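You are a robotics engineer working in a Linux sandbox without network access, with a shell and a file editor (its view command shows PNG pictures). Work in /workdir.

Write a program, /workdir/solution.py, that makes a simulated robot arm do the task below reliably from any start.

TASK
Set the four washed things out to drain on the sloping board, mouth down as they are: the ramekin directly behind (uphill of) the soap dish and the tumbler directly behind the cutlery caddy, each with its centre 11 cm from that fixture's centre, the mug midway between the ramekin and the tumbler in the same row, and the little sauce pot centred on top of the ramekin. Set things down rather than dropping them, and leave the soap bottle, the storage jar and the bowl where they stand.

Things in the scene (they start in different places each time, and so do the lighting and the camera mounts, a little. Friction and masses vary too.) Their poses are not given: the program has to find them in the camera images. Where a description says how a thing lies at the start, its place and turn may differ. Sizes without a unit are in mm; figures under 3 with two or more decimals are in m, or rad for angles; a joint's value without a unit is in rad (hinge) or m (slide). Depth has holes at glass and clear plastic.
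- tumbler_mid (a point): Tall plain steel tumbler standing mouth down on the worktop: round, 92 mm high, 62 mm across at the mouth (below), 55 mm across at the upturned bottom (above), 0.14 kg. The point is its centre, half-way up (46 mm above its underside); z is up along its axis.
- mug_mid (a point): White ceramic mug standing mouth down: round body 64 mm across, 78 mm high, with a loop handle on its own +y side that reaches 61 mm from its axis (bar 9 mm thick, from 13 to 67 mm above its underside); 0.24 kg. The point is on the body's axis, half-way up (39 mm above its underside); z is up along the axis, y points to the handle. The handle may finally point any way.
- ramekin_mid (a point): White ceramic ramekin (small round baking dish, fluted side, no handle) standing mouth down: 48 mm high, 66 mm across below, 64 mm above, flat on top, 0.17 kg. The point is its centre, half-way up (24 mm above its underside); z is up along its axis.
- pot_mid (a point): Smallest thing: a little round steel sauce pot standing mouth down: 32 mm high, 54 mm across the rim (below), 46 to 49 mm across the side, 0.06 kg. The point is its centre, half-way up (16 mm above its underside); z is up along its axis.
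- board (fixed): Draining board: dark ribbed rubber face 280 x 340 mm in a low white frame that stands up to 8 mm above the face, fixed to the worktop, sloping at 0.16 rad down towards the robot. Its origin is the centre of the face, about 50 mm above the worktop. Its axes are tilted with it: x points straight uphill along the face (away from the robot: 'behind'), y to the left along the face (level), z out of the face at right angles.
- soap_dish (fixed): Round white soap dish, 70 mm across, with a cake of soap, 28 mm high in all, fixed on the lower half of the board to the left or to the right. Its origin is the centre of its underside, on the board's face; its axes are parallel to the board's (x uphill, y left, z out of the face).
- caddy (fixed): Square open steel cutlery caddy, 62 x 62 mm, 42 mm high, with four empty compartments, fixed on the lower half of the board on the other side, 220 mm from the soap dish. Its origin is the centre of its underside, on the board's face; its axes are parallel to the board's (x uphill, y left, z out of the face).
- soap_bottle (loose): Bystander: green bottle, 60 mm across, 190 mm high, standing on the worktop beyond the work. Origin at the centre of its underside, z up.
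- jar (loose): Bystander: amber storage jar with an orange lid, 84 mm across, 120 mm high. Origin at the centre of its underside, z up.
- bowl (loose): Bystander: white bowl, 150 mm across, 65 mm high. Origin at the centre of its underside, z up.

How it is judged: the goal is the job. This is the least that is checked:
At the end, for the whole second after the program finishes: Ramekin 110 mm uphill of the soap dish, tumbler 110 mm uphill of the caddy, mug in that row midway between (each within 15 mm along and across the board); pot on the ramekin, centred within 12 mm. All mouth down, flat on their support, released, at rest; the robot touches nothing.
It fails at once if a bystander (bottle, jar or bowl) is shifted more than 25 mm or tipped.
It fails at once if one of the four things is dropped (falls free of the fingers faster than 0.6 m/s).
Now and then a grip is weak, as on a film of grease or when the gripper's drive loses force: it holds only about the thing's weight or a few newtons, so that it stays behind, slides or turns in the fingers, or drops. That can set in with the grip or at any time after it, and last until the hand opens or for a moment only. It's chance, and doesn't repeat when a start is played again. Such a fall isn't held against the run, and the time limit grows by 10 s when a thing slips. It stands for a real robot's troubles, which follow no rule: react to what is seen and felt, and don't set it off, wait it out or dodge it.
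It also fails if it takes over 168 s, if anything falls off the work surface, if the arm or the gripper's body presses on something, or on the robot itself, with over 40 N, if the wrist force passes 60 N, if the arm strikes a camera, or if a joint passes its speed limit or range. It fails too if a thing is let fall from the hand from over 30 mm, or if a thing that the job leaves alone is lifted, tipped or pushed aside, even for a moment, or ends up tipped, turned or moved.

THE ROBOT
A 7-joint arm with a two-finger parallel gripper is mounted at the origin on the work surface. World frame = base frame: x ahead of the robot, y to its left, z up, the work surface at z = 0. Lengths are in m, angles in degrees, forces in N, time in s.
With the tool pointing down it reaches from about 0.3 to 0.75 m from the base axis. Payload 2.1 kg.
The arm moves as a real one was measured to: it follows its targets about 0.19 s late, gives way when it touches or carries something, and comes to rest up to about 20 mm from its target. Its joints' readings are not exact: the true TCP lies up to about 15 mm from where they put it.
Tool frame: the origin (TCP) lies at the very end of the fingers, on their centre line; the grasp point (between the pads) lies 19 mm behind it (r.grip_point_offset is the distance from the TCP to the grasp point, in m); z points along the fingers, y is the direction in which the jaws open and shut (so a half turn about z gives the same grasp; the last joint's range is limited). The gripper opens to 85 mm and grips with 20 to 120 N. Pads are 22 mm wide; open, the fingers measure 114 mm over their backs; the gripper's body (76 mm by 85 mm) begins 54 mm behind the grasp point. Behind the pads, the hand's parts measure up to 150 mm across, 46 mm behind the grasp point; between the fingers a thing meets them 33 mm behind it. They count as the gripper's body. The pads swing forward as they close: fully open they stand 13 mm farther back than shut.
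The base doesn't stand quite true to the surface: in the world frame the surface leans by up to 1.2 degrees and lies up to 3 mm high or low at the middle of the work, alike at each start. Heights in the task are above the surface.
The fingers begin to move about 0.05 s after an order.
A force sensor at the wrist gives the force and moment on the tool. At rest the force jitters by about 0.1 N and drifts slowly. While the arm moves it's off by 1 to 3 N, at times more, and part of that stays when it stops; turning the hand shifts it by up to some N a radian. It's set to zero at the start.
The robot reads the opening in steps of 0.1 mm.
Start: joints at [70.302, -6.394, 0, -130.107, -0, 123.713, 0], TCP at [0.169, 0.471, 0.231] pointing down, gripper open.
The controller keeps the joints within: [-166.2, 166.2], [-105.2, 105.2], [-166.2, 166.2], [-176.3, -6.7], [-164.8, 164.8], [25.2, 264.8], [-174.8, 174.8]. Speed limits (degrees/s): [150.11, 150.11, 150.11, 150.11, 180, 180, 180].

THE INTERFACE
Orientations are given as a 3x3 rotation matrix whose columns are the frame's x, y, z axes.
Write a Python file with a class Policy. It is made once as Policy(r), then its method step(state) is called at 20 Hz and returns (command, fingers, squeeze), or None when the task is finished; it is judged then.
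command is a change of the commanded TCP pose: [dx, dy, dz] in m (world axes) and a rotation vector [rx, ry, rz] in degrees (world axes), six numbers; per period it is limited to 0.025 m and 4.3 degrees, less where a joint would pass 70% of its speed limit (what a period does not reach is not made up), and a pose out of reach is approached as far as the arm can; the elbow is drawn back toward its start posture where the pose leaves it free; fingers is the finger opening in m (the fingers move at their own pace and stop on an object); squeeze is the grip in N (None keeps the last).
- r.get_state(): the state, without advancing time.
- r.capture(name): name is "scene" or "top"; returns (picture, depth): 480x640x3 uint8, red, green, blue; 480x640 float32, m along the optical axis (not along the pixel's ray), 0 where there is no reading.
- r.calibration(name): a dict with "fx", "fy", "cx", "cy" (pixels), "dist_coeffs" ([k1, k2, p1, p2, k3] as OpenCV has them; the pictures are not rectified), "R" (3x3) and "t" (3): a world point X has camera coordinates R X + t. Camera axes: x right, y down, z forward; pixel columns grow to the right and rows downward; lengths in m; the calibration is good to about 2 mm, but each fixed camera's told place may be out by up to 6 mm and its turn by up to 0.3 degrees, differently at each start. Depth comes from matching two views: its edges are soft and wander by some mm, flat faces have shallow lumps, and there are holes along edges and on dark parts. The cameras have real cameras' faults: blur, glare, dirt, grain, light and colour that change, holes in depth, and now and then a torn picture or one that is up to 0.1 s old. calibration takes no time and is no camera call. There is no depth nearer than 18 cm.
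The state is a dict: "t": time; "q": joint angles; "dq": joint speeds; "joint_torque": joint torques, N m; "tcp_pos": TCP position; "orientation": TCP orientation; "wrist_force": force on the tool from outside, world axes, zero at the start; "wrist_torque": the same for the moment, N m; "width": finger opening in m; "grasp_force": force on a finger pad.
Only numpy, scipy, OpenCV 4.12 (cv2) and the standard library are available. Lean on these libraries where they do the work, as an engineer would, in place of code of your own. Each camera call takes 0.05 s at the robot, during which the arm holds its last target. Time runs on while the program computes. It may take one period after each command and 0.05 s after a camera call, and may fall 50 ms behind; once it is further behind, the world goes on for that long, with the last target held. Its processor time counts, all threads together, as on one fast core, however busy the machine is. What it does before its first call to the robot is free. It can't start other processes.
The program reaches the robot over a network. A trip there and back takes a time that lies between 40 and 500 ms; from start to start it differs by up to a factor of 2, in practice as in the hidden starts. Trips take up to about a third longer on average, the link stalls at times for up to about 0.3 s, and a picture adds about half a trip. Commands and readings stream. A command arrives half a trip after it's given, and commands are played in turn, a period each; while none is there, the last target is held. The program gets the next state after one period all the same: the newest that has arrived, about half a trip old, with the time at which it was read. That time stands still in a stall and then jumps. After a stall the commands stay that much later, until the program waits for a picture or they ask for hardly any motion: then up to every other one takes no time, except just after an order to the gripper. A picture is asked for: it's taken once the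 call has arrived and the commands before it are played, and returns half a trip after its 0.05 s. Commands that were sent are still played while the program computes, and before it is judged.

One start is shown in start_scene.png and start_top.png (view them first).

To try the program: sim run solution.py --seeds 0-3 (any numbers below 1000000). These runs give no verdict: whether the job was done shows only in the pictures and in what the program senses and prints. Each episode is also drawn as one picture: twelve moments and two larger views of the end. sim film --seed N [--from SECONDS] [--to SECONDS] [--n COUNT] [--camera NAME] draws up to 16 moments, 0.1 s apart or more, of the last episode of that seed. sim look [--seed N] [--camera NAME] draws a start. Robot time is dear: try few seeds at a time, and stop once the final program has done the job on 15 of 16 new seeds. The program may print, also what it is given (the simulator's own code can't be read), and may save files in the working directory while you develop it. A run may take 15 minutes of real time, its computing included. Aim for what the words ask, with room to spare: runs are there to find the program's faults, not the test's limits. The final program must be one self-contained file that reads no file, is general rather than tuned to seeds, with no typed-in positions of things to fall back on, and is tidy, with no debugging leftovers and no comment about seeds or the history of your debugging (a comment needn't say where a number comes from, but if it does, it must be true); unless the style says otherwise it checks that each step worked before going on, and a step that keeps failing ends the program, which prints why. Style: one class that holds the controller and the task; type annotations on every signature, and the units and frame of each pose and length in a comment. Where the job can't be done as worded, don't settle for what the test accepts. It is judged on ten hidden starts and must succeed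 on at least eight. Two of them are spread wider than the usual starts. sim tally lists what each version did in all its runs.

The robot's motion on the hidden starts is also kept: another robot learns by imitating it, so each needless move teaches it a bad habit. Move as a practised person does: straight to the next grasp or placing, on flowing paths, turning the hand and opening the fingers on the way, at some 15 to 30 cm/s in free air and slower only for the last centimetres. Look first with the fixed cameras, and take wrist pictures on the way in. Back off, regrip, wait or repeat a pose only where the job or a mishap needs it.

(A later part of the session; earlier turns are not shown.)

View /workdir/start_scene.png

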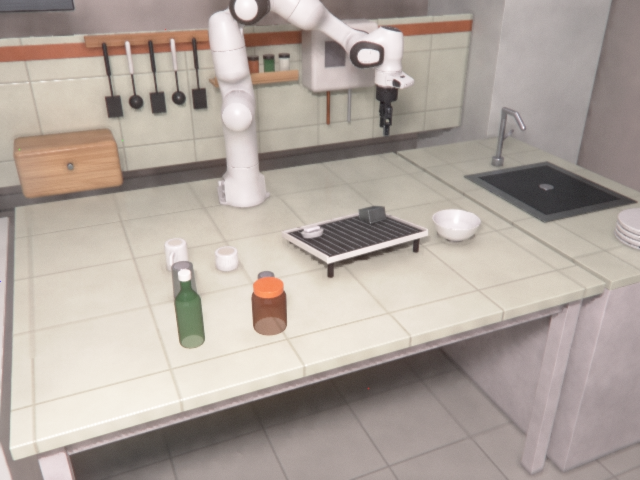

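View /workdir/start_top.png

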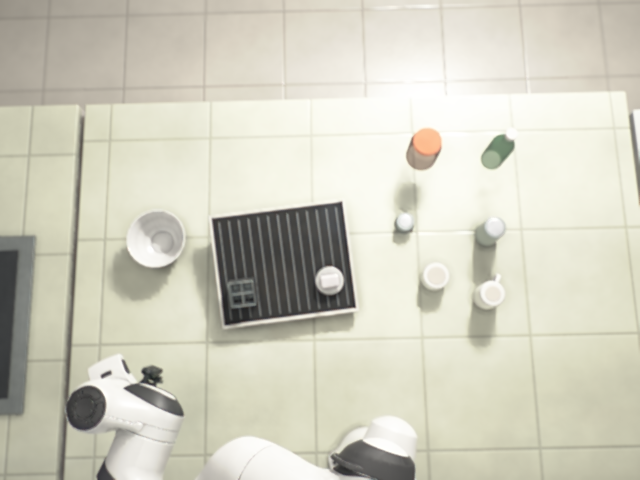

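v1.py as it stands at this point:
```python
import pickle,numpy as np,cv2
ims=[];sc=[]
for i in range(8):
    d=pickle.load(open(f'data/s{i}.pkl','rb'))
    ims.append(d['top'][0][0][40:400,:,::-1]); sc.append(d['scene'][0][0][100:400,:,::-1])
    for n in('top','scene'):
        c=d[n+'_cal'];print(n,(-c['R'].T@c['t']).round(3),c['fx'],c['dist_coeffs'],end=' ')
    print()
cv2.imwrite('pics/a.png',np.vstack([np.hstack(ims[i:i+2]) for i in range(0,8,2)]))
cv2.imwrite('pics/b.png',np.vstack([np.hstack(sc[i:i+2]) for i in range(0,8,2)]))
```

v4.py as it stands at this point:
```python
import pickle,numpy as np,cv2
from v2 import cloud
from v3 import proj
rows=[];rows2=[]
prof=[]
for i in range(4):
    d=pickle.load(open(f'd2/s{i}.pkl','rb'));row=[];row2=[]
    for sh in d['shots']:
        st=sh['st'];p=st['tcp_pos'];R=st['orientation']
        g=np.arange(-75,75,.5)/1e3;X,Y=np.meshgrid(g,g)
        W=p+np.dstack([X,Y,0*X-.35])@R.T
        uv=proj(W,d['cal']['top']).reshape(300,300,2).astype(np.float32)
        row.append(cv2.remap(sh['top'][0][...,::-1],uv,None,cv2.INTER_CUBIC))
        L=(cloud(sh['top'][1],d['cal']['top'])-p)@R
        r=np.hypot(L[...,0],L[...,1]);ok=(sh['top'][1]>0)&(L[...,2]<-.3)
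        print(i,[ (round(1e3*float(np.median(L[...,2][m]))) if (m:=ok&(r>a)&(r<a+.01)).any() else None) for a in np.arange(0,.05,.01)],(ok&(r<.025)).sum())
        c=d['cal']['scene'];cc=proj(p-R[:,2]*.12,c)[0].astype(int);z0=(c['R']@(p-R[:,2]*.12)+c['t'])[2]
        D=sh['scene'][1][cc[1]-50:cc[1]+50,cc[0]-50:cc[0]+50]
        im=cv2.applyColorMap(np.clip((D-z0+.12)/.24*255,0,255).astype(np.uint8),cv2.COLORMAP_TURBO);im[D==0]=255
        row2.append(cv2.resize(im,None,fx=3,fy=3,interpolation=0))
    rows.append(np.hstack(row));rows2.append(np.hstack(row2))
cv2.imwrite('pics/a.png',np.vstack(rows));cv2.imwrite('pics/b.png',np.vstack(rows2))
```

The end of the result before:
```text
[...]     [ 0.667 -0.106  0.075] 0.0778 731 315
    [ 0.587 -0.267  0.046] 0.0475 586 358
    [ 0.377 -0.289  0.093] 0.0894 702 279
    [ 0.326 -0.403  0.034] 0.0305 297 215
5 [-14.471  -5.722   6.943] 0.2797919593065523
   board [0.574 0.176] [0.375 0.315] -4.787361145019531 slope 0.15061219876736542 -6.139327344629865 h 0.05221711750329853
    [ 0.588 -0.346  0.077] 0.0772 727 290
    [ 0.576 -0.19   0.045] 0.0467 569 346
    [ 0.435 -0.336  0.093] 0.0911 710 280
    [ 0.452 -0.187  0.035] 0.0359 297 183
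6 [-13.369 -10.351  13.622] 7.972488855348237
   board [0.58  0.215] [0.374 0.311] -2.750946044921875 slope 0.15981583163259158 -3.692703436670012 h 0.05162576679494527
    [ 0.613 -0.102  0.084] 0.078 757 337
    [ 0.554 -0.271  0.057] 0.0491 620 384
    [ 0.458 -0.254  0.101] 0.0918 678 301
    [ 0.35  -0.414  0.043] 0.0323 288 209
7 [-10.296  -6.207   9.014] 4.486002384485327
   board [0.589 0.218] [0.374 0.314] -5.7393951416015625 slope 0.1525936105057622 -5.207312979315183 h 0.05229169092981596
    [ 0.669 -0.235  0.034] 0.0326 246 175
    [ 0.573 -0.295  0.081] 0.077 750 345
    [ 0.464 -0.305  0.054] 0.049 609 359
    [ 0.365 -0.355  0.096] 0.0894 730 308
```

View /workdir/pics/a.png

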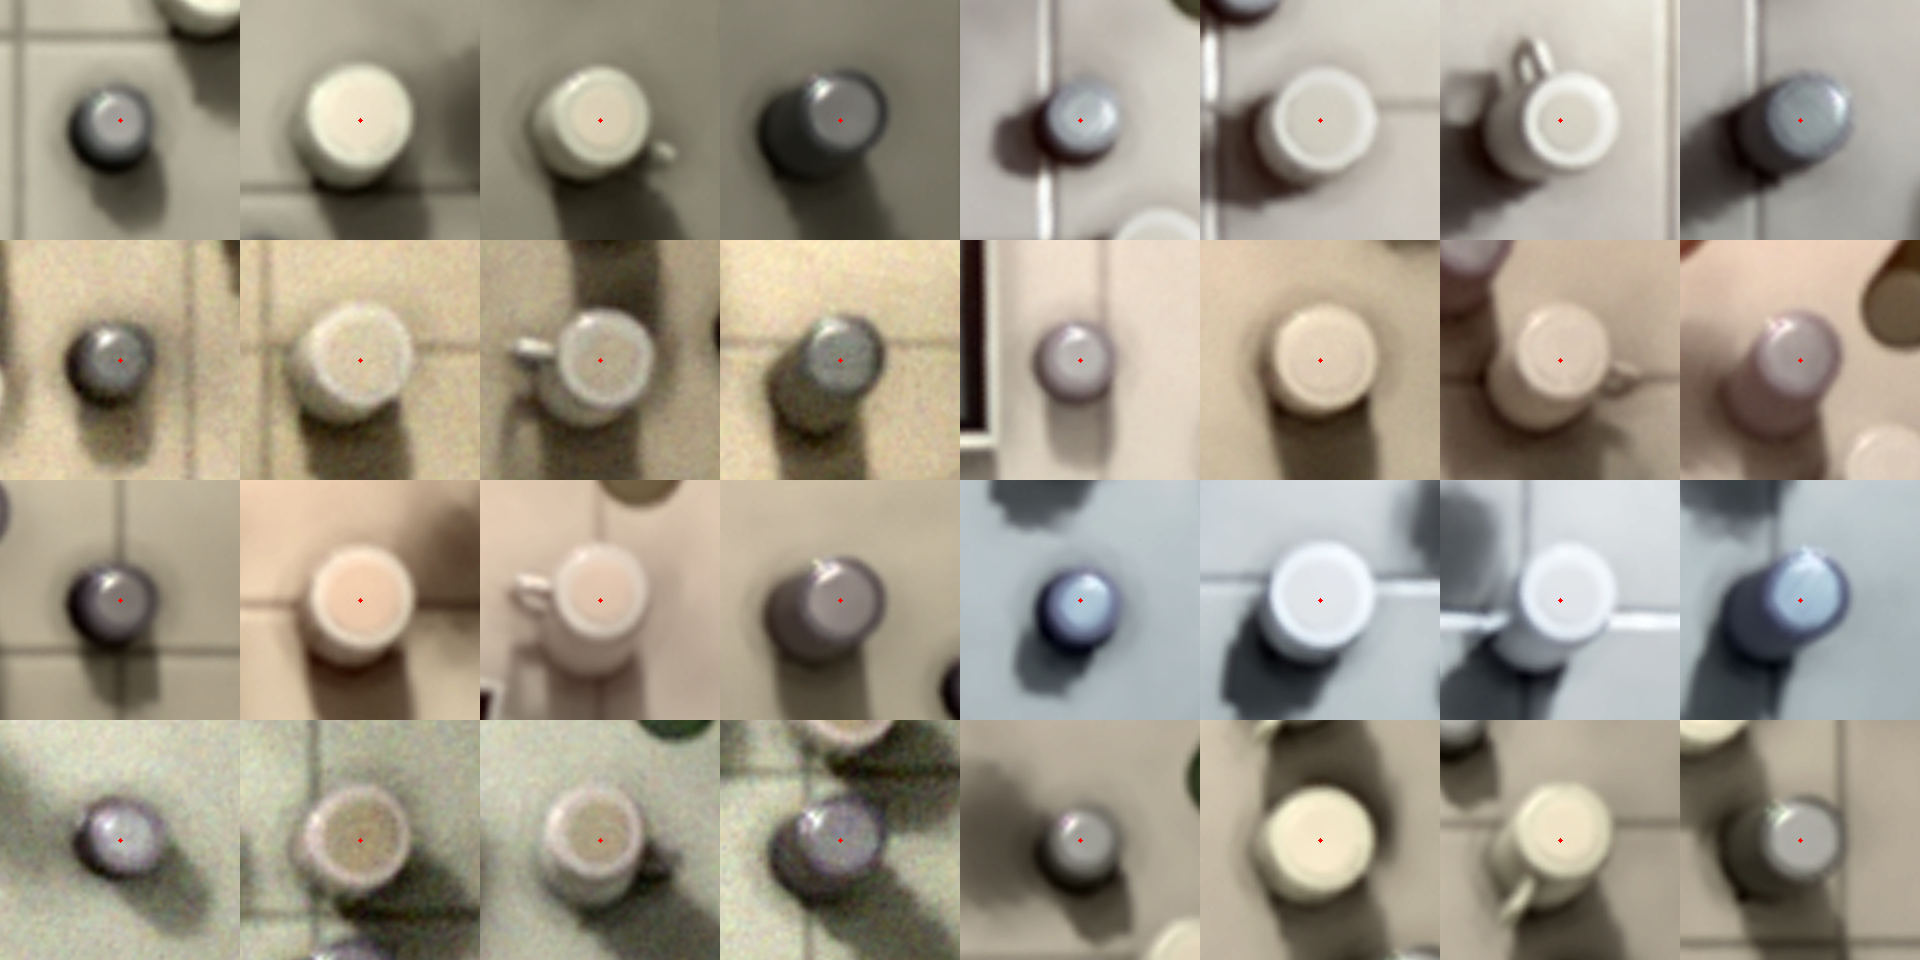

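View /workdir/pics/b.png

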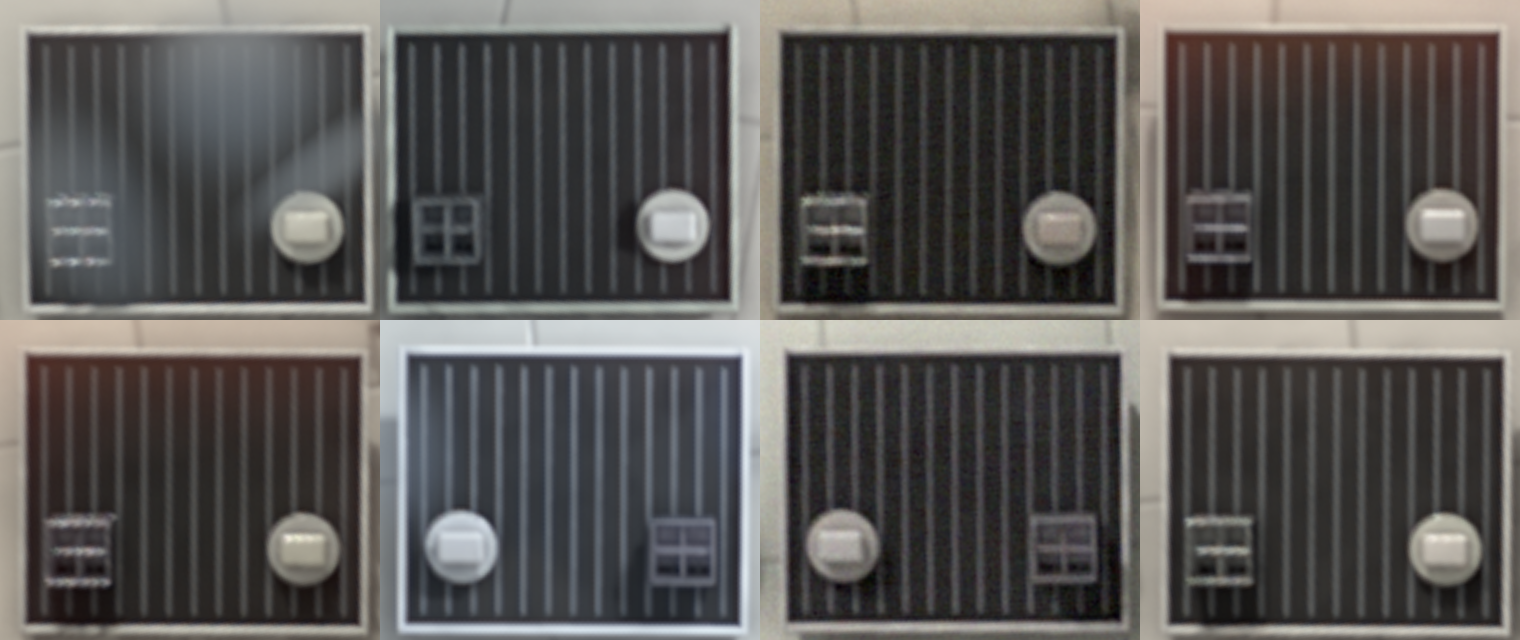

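```bash
cd /workdir; cat > head.py <<'E'
"""Set four washed things out to drain, mouth down, on the sloping board.

Units: m, rad, N and s, unless a comment says otherwise.
Frames:
  world  the base frame as the top camera sees it; all planning is done in it
  arm    the base frame as the joint readings give it; commands are sent in it
  tool   origin at the TCP, z along the fingers, y along the jaws' travel
  board  origin at the centre of the face, x uphill, y left, z out of the face
A disc (x, y, radius, z) stands for an upright cylinder: z is the top of an
obstacle (world frame), or the underside of a part of the hand above the TCP.
"""
from __future__ import annotations

from typing import Any, Callable, Generator

import cv2
import numpy as np
from scipy import ndimage
from scipy.spatial import ConvexHull
from scipy.spatial.transform import Rotation

Array = np.ndarray
Record = dict[str, Any]
Action = tuple[Array, float, float]
Steps = Generator[Action, None, Any]

PERIOD = 0.05  # s
UP = np.array([0.0, 0.0, 1.0])

# m, in each thing's own frame: height, radius at the mouth and at the top,
# width where it is gripped, and height of the gripping TCP above its mouth.
THINGS = {
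    "tumbler": dict(height=0.092, mouth=0.031, top=0.027, width=0.057, grip=0.054),
    "mug": dict(height=0.078, mouth=0.032, top=0.031, width=0.064, grip=0.038),
    "ramekin": dict(height=0.048, mouth=0.033, top=0.032, width=0.065, grip=0.010),
    "pot": dict(height=0.032, mouth=0.027, top=0.023, width=0.048, grip=0.008),
}
HANDLE_REACH = 0.061  # m from the mug's axis
BOARD_HALF = np.array([0.140, 0.170])  # m, board x and y
BOARD_SLOPE = 0.16  # rad
FIXTURE_SPACING = 0.220  # m, board y
ROW_OFFSET = 0.110  # m, board x

# The dark oval cap on top of the wrist is the marker that ties arm to camera.
CAP_RIM, CAP_TOP = 0.350, 0.354  # m behind the TCP, along tool z
CAP_RADII = (0.0305, 0.0335)  # m, along and across the wrist link


class Policy:
    """Perception, motion control and the task's sequence."""

E
cat > per.py <<'E'
    # ------------------------------------------------------------ camera

    def _pixels(self, points: Array) -> Array:
        """Top-camera pixels (..., 2) of points (..., 3; m, world)."""
        cal = self.camera
        pixels = cv2.projectPoints(points.reshape(-1, 3), cv2.Rodrigues(cal["R"])[0], cal["t"],
                                   self.intrinsics, cal["dist_coeffs"])[0]
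        return pixels.reshape(*points.shape[:-1], 2).astype(np.float32)

    def _pixel_rays(self) -> Array:
        """Each pixel's ray (480, 640, 3; world axes) per metre of depth."""
        grid = np.dstack(np.meshgrid(np.arange(640.0), np.arange(480.0)))
        flat = cv2.undistortPoints(grid.reshape(-1, 1, 2), self.intrinsics, self.camera["dist_coeffs"])
        rays = np.dstack([flat.reshape(480, 640, 2), np.ones((480, 640))])
        return (rays @ self.camera["R"]).astype(np.float32)

    def _look(self, frames: int = 1) -> None:
        """Refresh the picture and the point cloud (m, world; NaN at holes) from the top camera."""
        shots = [self.robot.capture("top") for _ in range(frames)]
        self.state = self.robot.get_state()
        picture = np.sort([shot[0] for shot in shots], axis=0)[frames // 2] if frames > 1 else shots[0][0]
        self.picture = cv2.GaussianBlur(picture.astype(np.float32), (0, 0), 0.7)
        depths = np.array([shot[1] for shot in shots])
        weight = cv2.blur((depths > 0).sum(axis=0, dtype=np.float32), (3, 3))
        depth = cv2.blur(depths.sum(axis=0), (3, 3)) / np.where(weight > 0.2, weight, np.nan)
        self.cloud = self.eye + self.rays * depth[..., None]

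    def _match(self, outline: Array, outward: Array, axes: Array, reach: float,
               polarity: int) -> tuple[Array, float]:
        """Slide an outline (m, world) up to `reach` (m) along two axes onto the picture's edges.

        Polarity is +1 for a dark shape, -1 for a bright one and 0 for either.
        Returns the shift (m, world) and the quality of the match (0 to 1).
        """
        steps = np.arange(-reach, reach + 1e-6, 0.00075)
        shifts = np.dstack(np.meshgrid(steps, steps)).reshape(-1, 2) @ axes[:, :2].T
        centre = outline.mean(axis=0)
        slides = (self._pixels(centre + shifts) - self._pixels(centre))[:, None]
        outer, inner = (cv2.remap(self.picture, self._pixels(outline + side * outward) + slides,
                                  None, cv2.INTER_LINEAR) for side in (0.002, -0.002))
        contrast = cv2.cvtColor(outer - inner, cv2.COLOR_RGB2GRAY)
        contrast = contrast * polarity if polarity else np.abs(contrast)
        score = (contrast / (np.abs(contrast) + 20.0)).mean(axis=1)
        return shifts[score.argmax()], float(score.max())

    @staticmethod
    def _ring(axes: Array, count: int = 48) -> Array:
        """Unit vectors (count, 3) round the z axis of a frame."""
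        angles = np.linspace(0.0, 2 * np.pi, count, endpoint=False)
        return np.c_[np.cos(angles), np.sin(angles)] @ axes[:, :2].T

    @staticmethod
    def _frame(normal: Array, yaw: float) -> Array:
        """Axes (3x3, world) turned by `yaw` and then tipped so that z lies along `normal`."""
        axis = np.cross(UP, normal)
        tip = Rotation.from_rotvec(axis / np.sinc(np.arccos(min(normal[2], 1.0)) / np.pi))
        return (tip * Rotation.from_euler("z", yaw)).as_matrix()

    @staticmethod
    def _blobs(mask: Array, thinnest: int) -> list[Array]:
        """Masks of the connected regions at least `thinnest` pixels across, largest first."""
        kernel = cv2.getStructuringElement(cv2.MORPH_ELLIPSE, (thinnest, thinnest))
        opened = cv2.morphologyEx(mask.astype(np.uint8), cv2.MORPH_OPEN, kernel)
        _, labels, stats, _ = cv2.connectedComponentsWithStats(opened)
        return [labels == k + 1 for k in np.argsort(-stats[1:, cv2.CC_STAT_AREA])]

    def _heights(self, surface: Record) -> Array:
        """Each pixel's height (m) above a surface; NaN outside the arm's working area."""
        x, y = self.cloud[..., 0], self.cloud[..., 1]
        normal = surface["axes"][:, 2].astype(np.float32)
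        heights = self.cloud @ normal - np.float32(surface["origin"] @ normal)
        return np.where((x > 0.18) & (x < 0.92) & (np.abs(y) < 0.68), heights, np.nan)

    def _on_board(self, points: Array, margin: float) -> Array:
        """Whether points (m, world) lie over the board's face, widened by `margin` (m)."""
        local = (points - self.board["origin"]) @ self.board["axes"][:, :2]
        return (np.abs(local) < BOARD_HALF + margin).all(axis=-1)

    # ------------------------------------------------------------ the scene

    def _find_worktop(self) -> Record:
        """The worktop's plane: a point (m, world) and axes with z up."""
        level = np.abs(self._heights(dict(origin=np.zeros(3), axes=np.eye(3)))) < 0.03
        points = self.cloud[level & (self.cloud[..., 0] < 0.8)][::5].astype(float)
        design = np.c_[points[:, :2], np.ones(len(points))]
        keep = np.ones(len(points), bool)
        for _ in range(4):
            plane = np.linalg.lstsq(design[keep], points[keep, 2], rcond=None)[0]
            keep = np.abs(design @ plane - points[:, 2]) < 0.007
        normal = np.r_[-plane[:2], 1.0]
        return dict(origin=plane[2] * UP, axes=self._frame(normal / np.linalg.norm(normal), 0.0))

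    def _find_board(self) -> Record | None:
        """The board's frame (m, world): roughly from depth, then from the dark face's edges."""
        heights = self._heights(self.worktop)
        slabs = self._blobs(cv2.medianBlur(((heights > 0.015) & (heights < 0.11)).astype(np.uint8), 5)
                            | (np.isnan(self.cloud[..., 0]) & self._enclosed(heights > 0.015)), 41)
        if not slabs:
            return None
        points = self.cloud[slabs[0] & np.isfinite(heights)]
        centre, size, angle = cv2.minAreaRect(np.ascontiguousarray(points[:, :2]))
        rough_yaw = np.radians((angle + (90 if size[0] > size[1] else 0) + 90) % 180 - 90)
        along = np.linspace(-0.9, 0.9, 14)
        sides = np.repeat([[1, 0], [-1, 0], [0, 1], [0, -1]], len(along), axis=0)
        edge = (sides + sides[:, ::-1] * np.tile(along, 4)[:, None]) * (BOARD_HALF - 0.002)
        best, best_score = None, 0.3
        for yaw in rough_yaw + np.radians(np.arange(-3.2, 3.3, 0.4)):
            axes = self.worktop["axes"] @ Rotation.from_euler("ZY", [yaw, -BOARD_SLOPE]).as_matrix()
            origin = np.r_[centre, 0.0]
            local = (points[::4] - points.mean(axis=0)) @ axes
            bare = points[::4][(np.abs(local[:, 0]) < 0.11) & (np.abs(local[:, 1]) < 0.06)]
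            origin[2] = np.median((bare - origin) @ axes[:, 2]) / axes[2, 2]
            shift, score = self._match(origin + edge @ axes[:, :2].T + 0.005 * axes[:, 2],
                                       sides @ axes[:, :2].T, axes, 0.012, +1)
            if score > best_score:
                best, best_score = dict(origin=origin + shift, axes=axes, score=score), score
        return best

    @staticmethod
    def _enclosed(mask: Array) -> Array:
        """A mask with its gaps closed and its holes filled."""
        return ndimage.binary_fill_holes(cv2.morphologyEx(mask.astype(np.uint8), cv2.MORPH_CLOSE, np.ones((5, 5))))

    def _find_fixtures(self) -> tuple[Array, Array] | None:
        """Centres of the undersides (m, world) of the soap dish and of the caddy."""
        origin, axes = self.board["origin"], self.board["axes"]
        heights = self._heights(self.board)
        raised = (heights > 0.010) & (heights < 0.05)
        raised[raised] = self._on_board(self.cloud[raised], -0.015)
        blobs = self._blobs(self._enclosed(raised), 9)[:2]
        if len(blobs) < 2:
            return None
        blobs.sort(key=lambda blob: -np.median(self.picture[blob]))
        dish, caddy = ((self.cloud[blob & raised].mean(axis=0) - origin) @ axes * [1, 1, 0] for blob in blobs)
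        ring = self._ring(axes)
        shift, score = self._match(origin + axes @ (dish + 0.012 * UP) + 0.035 * ring, ring, axes, 0.015, -1)
        dish += shift @ axes
        opposite = dish - [0.0, np.sign(dish[1]) * FIXTURE_SPACING, 0.0]
        self.dbg = (dish, caddy, score)
        if score < 0.25 or np.linalg.norm(opposite - caddy) > 0.015:
            return None
        return origin + axes @ dish, origin + axes @ opposite

    def _find_thing(self, name: str, surface: Record, raised: float = 0.0) -> list[Record]:
        """Everything that looks like this thing standing mouth down `raised` (m) above a surface.

        Each has the centre of its mouth `base` (m, world), its `axes` and its `handle` direction.
        """
        shape, axes = THINGS[name], surface["axes"]
        normal, level = axes[:, 2], raised + shape["height"]
        heights = self._heights(surface)
        found = []
        for blob in self._blobs(np.abs(heights - level) < 0.009, 9):
            if abs(np.median(heights[blob]) - level + 0.001) > 0.006:
                continue
            rays = self.rays[blob]
            top = self.eye + rays * (((surface["origin"] - self.eye) @ normal + level) / (rays @ normal))[:, None]
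            radii = 2 * np.sqrt(np.linalg.eigvalsh(np.cov((top @ axes[:, :2]).T)))
            base = top.mean(axis=0) - shape["height"] * normal
            if np.abs(radii - shape["top"] + 0.004).max() > 0.008:
                continue
            if self._on_board(base, 0.01) != (surface is self.board):
                continue
            ring = self._ring(axes)
            near = ring[ring @ (self.eye - base) > 0]
            outline = base + np.r_[shape["top"] * ring + (shape["height"] - 0.003) * normal, shape["mouth"] * near]
            shift, score = self._match(outline, np.r_[ring, near], axes, 0.006, 0)
            base = base + shift
            handle = self._find_handle(base, axes, heights) if name == "mug" else None
            found.append(dict(base=base, axes=axes, handle=handle, dbg=(shift*1e3, score, (radii-shape["top"])*1e3, (np.median(heights[blob]) - level)*1e3), outline=outline+shift))
        return found

    def _find_handle(self, base: Array, axes: Array, heights: Array) -> Array:
        """Unit vector (world) from the axis of the mug at `base` (m, world) to its handle."""
        ring = self._ring(axes, 120)
        probes = base + 0.06 * axes[:, 2] + np.array([0.044, 0.049, 0.054])[:, None, None] * ring
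        seen = cv2.remap(np.nan_to_num(heights, nan=0.02), self._pixels(probes), None, cv2.INTER_LINEAR)
        return ring[ndimage.gaussian_filter1d(seen.clip(0.0, 0.06).mean(axis=0), 2, mode="wrap").argmax()]

    def _find_cap(self) -> Array | None:
        """The wrist cap's place as seen (m, world) minus its place by the joint readings (m, arm)."""
        tcp, tool = self.state["tcp_pos"], self.state["orientation"]
        link = tool @ Rotation.from_euler("z", -self.state["q"][6], degrees=True).as_matrix()
        told = tcp - CAP_RIM * link[:, 2]
        ring = self._ring(np.eye(3))
        shift, score = self._match(told + (ring * [*CAP_RADII, 0.0]) @ link.T, ring @ link.T, link, 0.024, +1)
        seen = told + shift
        column, row = np.rint(self._pixels(seen)).astype(int)
        behind = (tcp - self.cloud[row - 8:row + 9, column - 8:column + 9]) @ link[:, 2]
        behind = behind[np.abs(behind - CAP_TOP) < 0.025]
        self.dbg = score
        if score < 0.2 or len(behind) < 20:
            return None
        sight = self.eye - seen
        return shift + sight * (np.median(behind) - CAP_TOP) / -(sight @ link[:, 2])

E
cat > init0.py <<'E'
    def __init__(self, r):
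        self.robot=r; self.camera=cal=r.calibration("top")
        self.intrinsics=np.array([[cal['fx'],0,cal['cx']],[0,cal['fy'],cal['cy']],[0,0,1]])
        self.eye=(-cal['R'].T@cal['t']).astype(np.float32); self.rays=self._pixel_rays()
E
cat head.py init0.py per.py > p0.py
cat > t1.py <<'E'
import pickle,time,numpy as np,cv2
from p0 import *
np.set_printoptions(precision=1,suppress=True,linewidth=200)
class R:
    def __init__(s,cal,fr,st): s.cal=cal;s.fr=fr;s.i=-1;s.st=st
    def calibration(s,n): return s.cal
    def capture(s,n): s.i+=1; return s.fr[s.i%len(s.fr)]
    def get_state(s): return s.st
rows=[]
for i in range(8):
    d=pickle.load(open(f'data/s{i}.pkl','rb'))
    p=Policy(R(d['top_cal'],d['top'],d['state']));t=time.process_time()
    p._look(3);p.worktop=p._find_worktop();p.board=p._find_board();f=p._find_fixtures()
    print(i,p.board['origin']*1e3,round(p.board['score'],2),(p.board['origin']-p.worktop['origin'])@p.worktop['axes'][:,2],p.dbg[0]*1e3,p.dbg[1]*1e3,round(p.dbg[2],2),f is None,time.process_time()-t)
    row=[]
    for n in THINGS:
        F=p._find_thing(n,p.worktop)
        print('   ',n,len(F),len(p._find_thing(n,p.board)),[(f['base']*1e3,f['dbg']) for f in F])
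        f=F[0];c=p._pixels(f['outline'].mean(0)).astype(int)
        im=cv2.resize(p.picture[c[1]-30:c[1]+30,c[0]-30:c[0]+30,::-1],None,fx=4,fy=4,interpolation=cv2.INTER_CUBIC);im=cv2.normalize(im,None,0,255,cv2.NORM_MINMAX).astype(np.uint8)
        pts=f['outline'][::2]
        if n=='mug': pts=np.r_[pts,[f['base']+.055*f['handle']+.06*UP]]
        for q in p._pixels(pts): cv2.circle(im,tuple(((q-c+30.5)*4).astype(int).tolist()),1,(0,0,255),-1)
        row.append(im)
    rows.append(np.hstack(row))
cv2.imwrite('pics/a.png',np.vstack([np.hstack(rows[i:i+2]) for i in range(0,8,2)]))
for i in range(4):
    d=pickle.load(open(f'd2/s{i}.pkl','rb'))
    for sh in d['shots']:
        p=Policy(R(d['cal']['top'],[sh['top']],sh['st']));t=time.process_time();p._look();e=p._find_cap()
        print(i,sh['st']['tcp_pos']*1e3,None if e is None else e*1e3,round(p.dbg,2),round(time.process_time()-t,3))
E
python3 t1.py
```

View /workdir/pics/a.png

```text
0 [534.4 219.9  51.4] 0.71 0.050937315265219205 [ -59.7 -110.6   -0. ] [-61.5 111.8   0. ] 0.68 False 0.10273101000000007
    tumbler 1 0 [(array([ 441.3, -368.7,    4.8]), (array([ 5.2, -4.5, -0.1]), 0.3739495277404785, array([-5.4, -1. ]), np.float32(-0.07186085)))]
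Traceback (most recent call last):
  File "/workdir/t1.py", line 23, in <module>
    for q in p._pixels(pts): cv2.circle(im,tuple(((q-c+30.5)*4).astype(int).tolist()),1,(0,0,255),-1)
             ~~~~~~~~~^^^^^
  File "/workdir/p0.py", line 61, in _pixels
    pixels = cv2.projectPoints(points.reshape(-1, 3), cv2.Rodrigues(cal["R"])[0], cal["t"],
             ~~~~~~~~~~~~~~~~~^^^^^^^^^^^^^^^^^^^^^^^^^^^^^^^^^^^^^^^^^^^^^^^^^^^^^^^^^^^^^
cv2.error: OpenCV(4.12.0) /io/opencv/modules/calib3d/src/calibration_base.cpp:1490: error: (-215:Assertion failed) npoints >= 0 && (depth == CV_32F || depth == CV_64F) in function 'projectPoints'
```

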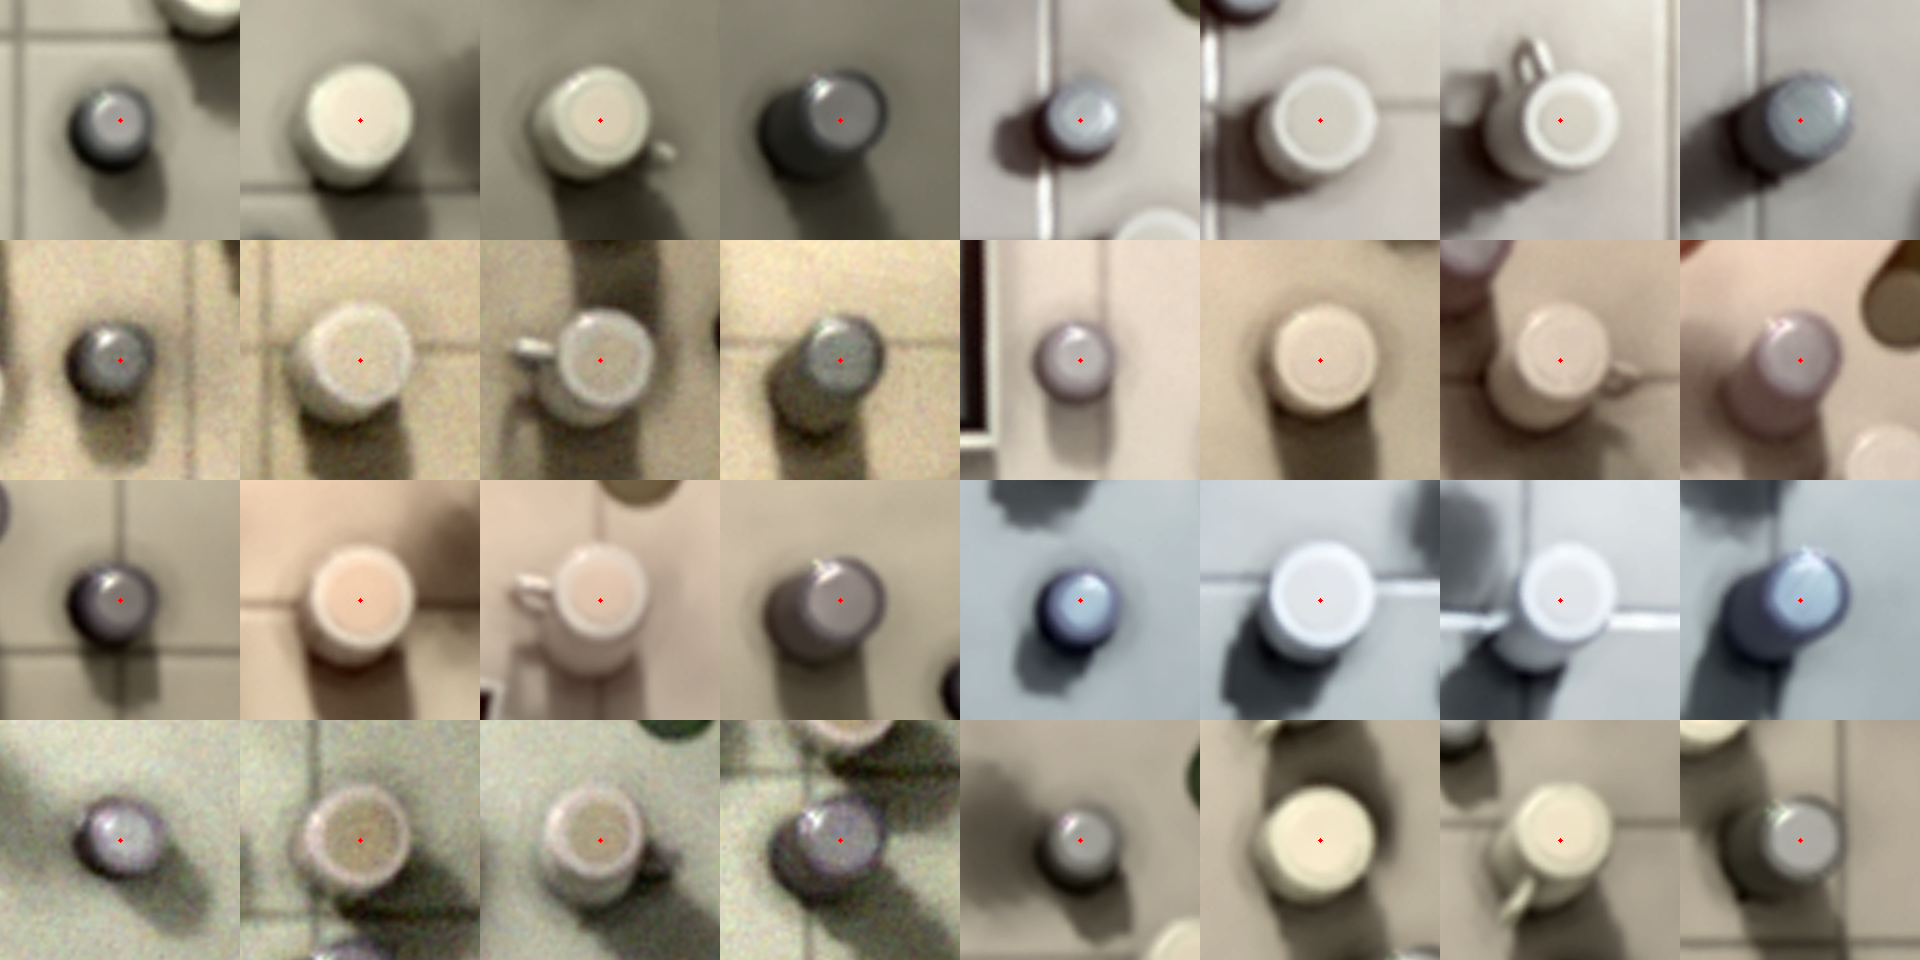

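```bash
cd /workdir; sed -i 's/cv2.projectPoints(points.reshape(-1, 3),/cv2.projectPoints(points.reshape(-1, 3).astype(float),/' per.py; cat head.py init0.py per.py > p0.py; python3 t1.py
```

View /workdir/pics/a.png

```text
0 [534.4 219.9  51.4] 0.71 0.050937315265219205 [ -59.7 -110.6   -0. ] [-61.5 111.8   0. ] 0.68 False 0.09962702000000001
    tumbler 1 0 [(array([ 441.3, -368.7,    4.8]), (array([ 5.2, -4.5, -0.1]), 0.3739495277404785, array([-5.4, -1. ]), np.float32(-0.07186085)))]
    mug 1 0 [(array([ 375.5, -228.4,    5.1]), (array([ 3. , -2.3, -0. ]), 0.4492397904396057, array([-5.3, -2.1]), np.float32(0.26047975)))]
    ramekin 1 0 [(array([ 639.5, -272.2,    1.4]), (array([ 3.7, -0. , -0.1]), 0.4994478225708008, array([-1.5,  0.8]), np.float32(-1.4822185)))]
    pot 1 0 [(array([ 543.6, -215.3,    2.5]), (array([-0.7, -0.7,  0. ]), 0.40664973855018616, array([-3.7, -2.2]), np.float32(-0.20989403)))]
1 [441.2 281.9  46.7] 0.73 0.04870081204246026 [ -59.  -109.1   -0. ] [-61.3 112.9   0. ] 0.74 False 0.08695436000000001
    tumbler 1 0 [(array([ 367.4, -218.8,   -0.1]), (array([ 4.5, -6. , -0.1]), 0.3447740077972412, array([-6.8, -1. ]), np.float32(-0.7895306)))]
    mug 1 0 [(array([ 344.6, -403.9,    0.5]), (array([ 0., -6.,  0.]), 0.403253436088562, array([-6.1, -3.3]), np.float32(0.23510307)))]
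    ramekin 1 0 [(array([ 513.2, -262.2,   -2.4]), (array([ 1.5, -3.8, -0. ]), 0.46988645195961, array([-3.6, -1.1]), np.float32(-1.4035963)))]
    pot 1 1 [(array([ 608.5, -215.9,   -4. ]), (array([ 4.5, -0. , -0.1]), 0.4238846004009247, array([-2.7, -1.4]), np.float32(-1.380222)))]
2 [525.1  88.4  51.5] 0.72 0.051762378018681665 [ -59.  -110.7    0. ] [-61.  110.1   0. ] 0.69 False 0.09217714999999993
    tumbler 1 0 [(array([ 571.5, -223.3,    0.9]), (array([ 6. , -2.3, -0.1]), 0.3394142687320709, array([-2.4, -1.7]), np.float32(-0.8832514)))]
    mug 1 0 [(array([ 442.6, -208.6,    2.2]), (array([ 0.8, -6. ,  0. ]), 0.46291446685791016, array([-6.4, -4.8]), np.float32(-3.1843112)))]
    ramekin 1 0 [(array([ 582.8, -418.9,    1.9]), (array([ 4.5, -1.5, -0. ]), 0.34135890007019043, array([-5.5, -3. ]), np.float32(-2.17399)))]
    pot 1 0 [(array([ 470.4, -321.7,    2.5]), (array([ 2.2, -1.5, -0. ]), 0.3949149250984192, array([-5.3, -2.2]), np.float32(-1.8897057)))]
3 [533.6  97.2  58.3] 0.71 0.050132287095715954 [ -59.3 -109.6    0. ] [-56.2 113.7   0. ] 0.68 False 0.09237531999999993
    tumbler 1 0 [(array([ 668.1, -241.2,    9.6]), (array([ 2.3, -3.7,  0. ]), 0.3059704303741455, array([-3.7, -1. ]), np.float32(0.43395907)))]
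    mug 1 0 [(array([ 599.9, -299.3,   11.1]), (array([ 6. , -3. , -0.1]), 0.404083251953125, array([-5.6, -3.4]), np.float32(-1.3436303)))]
    ramekin 1 0 [(array([ 394.8, -254.3,   13.7]), (array([ 3. , -3.8, -0. ]), 0.42458152770996094, array([-7.5, -2.8]), np.float32(-4.9978085)))]
    pot 1 1 [(array([ 449.1, -134.2,   11.7]), (array([ 0. , -2.2,  0. ]), 0.43045610189437866, array([-5., -2.]), np.float32(-1.0483228)))]
4 [507.  149.4  49.2] 0.72 0.050486043054276106 [ -59.6 -110.2    0. ] [-58.6 112.3   0. ] 0.68 False 0.08741049000000012
    tumbler 1 0 [(array([ 374.9, -292.6,    3.7]), (array([ 0. , -3.7,  0. ]), 0.37973839044570923, array([-5.7, -5.2]), np.float32(-1.6807244)))]
    mug 1 0 [(array([ 671.7, -106.9,   -2.3]), (array([ 6. , -0.8, -0.1]), 0.3558921813964844, array([-6.5, -2. ]), np.float32(-0.11111796)))]
    ramekin 1 0 [(array([ 588.6, -268.6,    0.1]), (array([ 3.7, -2.3, -0. ]), 0.4432138204574585, array([-6.2, -2.2]), np.float32(-1.5952438)))]
    pot 1 0 [(array([ 323.9, -404.5,    5.3]), (array([-1.5, -3. ,  0. ]), 0.40305858850479126, array([-4.6, -1.6]), np.float32(-2.9043238)))]
5 [564.  172.7  48.6] 0.75 0.05076383989208955 [-58.  111.4  -0. ] [ -61.8 -102.2    0. ] 0.72 False 0.09014805000000004
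    tumbler 1 0 [(array([ 439.7, -342.2,    2.5]), (array([ 6. , -6. , -0.1]), 0.38701167702674866, array([-6.3, -0.7]), np.float32(-1.1534765)))]
    mug 1 0 [(array([ 592.8, -352.6,    0.3]), (array([ 6. , -6. , -0.1]), 0.40113723278045654, array([-6.9, -5.4]), np.float32(-0.23686886)))]
    ramekin 1 0 [(array([ 579.9, -191.3,   -0.4]), (array([ 5.2, -1.5, -0.1]), 0.47779548168182373, array([-6.2, -2.7]), np.float32(-2.4379344)))]
    pot 1 0 [(array([ 445.3, -190.6,    1.6]), (array([-6. , -4.5,  0.1]), 0.4712126553058624, array([-3.9,  2.1]), np.float32(0.7278733)))]
6 [572.9 212.2  53.4] 0.73 0.04948016856569885 [-59.9 108.8   0. ] [ -58.8 -107.2    0. ] 0.69 False 0.09053033999999993
    tumbler 1 0 [(array([ 459.2, -257.5,   10.3]), (array([ 3., -3., -0.]), 0.3247075378894806, array([-4. , -2.1]), np.float32(-0.2623275)))]
    mug 1 0 [(array([618.6, -98.4,   6.6]), (array([ 6. ,  4.5, -0.1]), 0.3332004249095917, array([-6. , -3.6]), np.float32(-0.50797313)))]
    ramekin 1 0 [(array([ 556.1, -271.6,    9.2]), (array([ 3., -0., -0.]), 0.3489627242088318, array([-3.9, -1.9]), np.float32(-0.16136095)))]
    pot 1 1 [(array([ 353.4, -419.2,   13.3]), (array([ 3.8, -6. ,  0. ]), 0.38240984082221985, array([-4. , -0.5]), np.float32(-1.7235931)))]
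7 [577.4 213.6  52.5] 0.73 0.05116415043538078 [ -59.1 -109.8    0. ] [-54.9 111.3   0. ] 0.72 False 0.08733057000000022
    tumbler 1 0 [(array([ 363.3, -360. ,    7.6]), (array([ 0. , -5.2,  0. ]), 0.3360498547554016, array([-5.7, -3.9]), np.float32(-2.1964536)))]
    mug 1 0 [(array([ 577.3, -297. ,    4.8]), (array([ 6. , -1.5, -0.1]), 0.40779024362564087, array([-6.4, -2.8]), np.float32(-0.6246269)))]
    ramekin 1 0 [(array([ 464.1, -307.3,    6.1]), (array([ 1.5, -2.3, -0. ]), 0.518507182598114, array([-6.2, -2.4]), np.float32(-0.18817931)))]
    pot 1 1 [(array([ 667.7, -240.4,    3.4]), (array([ 0. , -5.2,  0. ]), 0.3882801830768585, array([-3.8, -1.3]), np.float32(-1.5085694)))]
0 [168.3 470.  228.8] [7.7 1.1 0.4] 0.77 0.012
0 [495.   96.3 198.9] [ 5.2 -0.3  0.9] 0.6 0.012
0 [ 546.6 -195.7  137.2] [2.5 0.7 0.7] 0.75 0.012
0 [ 382.4 -348.4  135.1] [ 2.2  0.9 -0.4] 0.76 0.012
0 [ 519.5 -378.   136.5] [ 3.  -0.4 -4. ] 0.75 0.012
0 [ 400.6 -180.4  136.5] [ 2.4 -0.3 -0.1] 0.76 0.012
1 [168.3 470.  228.8] [-2.6  7.5 -2.5] 0.76 0.013
1 [495.   96.3 198.9] [-3.5  6.7 -4.1] 0.78 0.012
1 [ 546.6 -195.7  137.2] [-4.9  8.5 -7.1] 0.65 0.012
1 [ 382.4 -348.4  135.1] [-4.9  6.8 -7.7] 0.71 0.012
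1 [ 519.5 -378.   136.5] [-4.3  8.9 -5.3] 0.67 0.013
1 [ 400.6 -180.4  136.5] [-5.1  7.1 -5.6] 0.74 0.012
2 [168.3 470.  228.8] [ 6.9  1.5 -0.1] 0.78 0.012
2 [495.   96.3 198.9] [6.7 0.  0.8] 0.74 0.012
2 [ 546.7 -195.8  137.1] [5.5 0.2 0.6] 0.68 0.012
2 [ 382.4 -348.4  135.1] [ 5.1 -1.5 -2.5] 0.74 0.012
2 [ 519.5 -378.   136.5] [ 6.3 -0.5 -1.6] 0.73 0.012
2 [ 400.6 -180.4  136.5] [ 5.5 -1.  -1. ] 0.74 0.012
3 [168.3 470.  228.8] [ 2.3 -4.2  2.8] 0.76 0.012
3 [495.   96.3 198.9] [-0.3 -4.5  5.7] 0.72 0.012
3 [ 546.7 -195.7  137.1] [-1.1 -2.6  6.3] 0.73 0.013
3 [ 382.4 -348.4  135.1] [-1.4 -1.7  7.5] 0.75 0.013
3 [ 519.5 -378.   136.5] [-0.8 -1.9  5.4] 0.75 0.013
3 [ 400.6 -180.4  136.5] [-0.7 -3.4  6.6] 0.73 0.013
```

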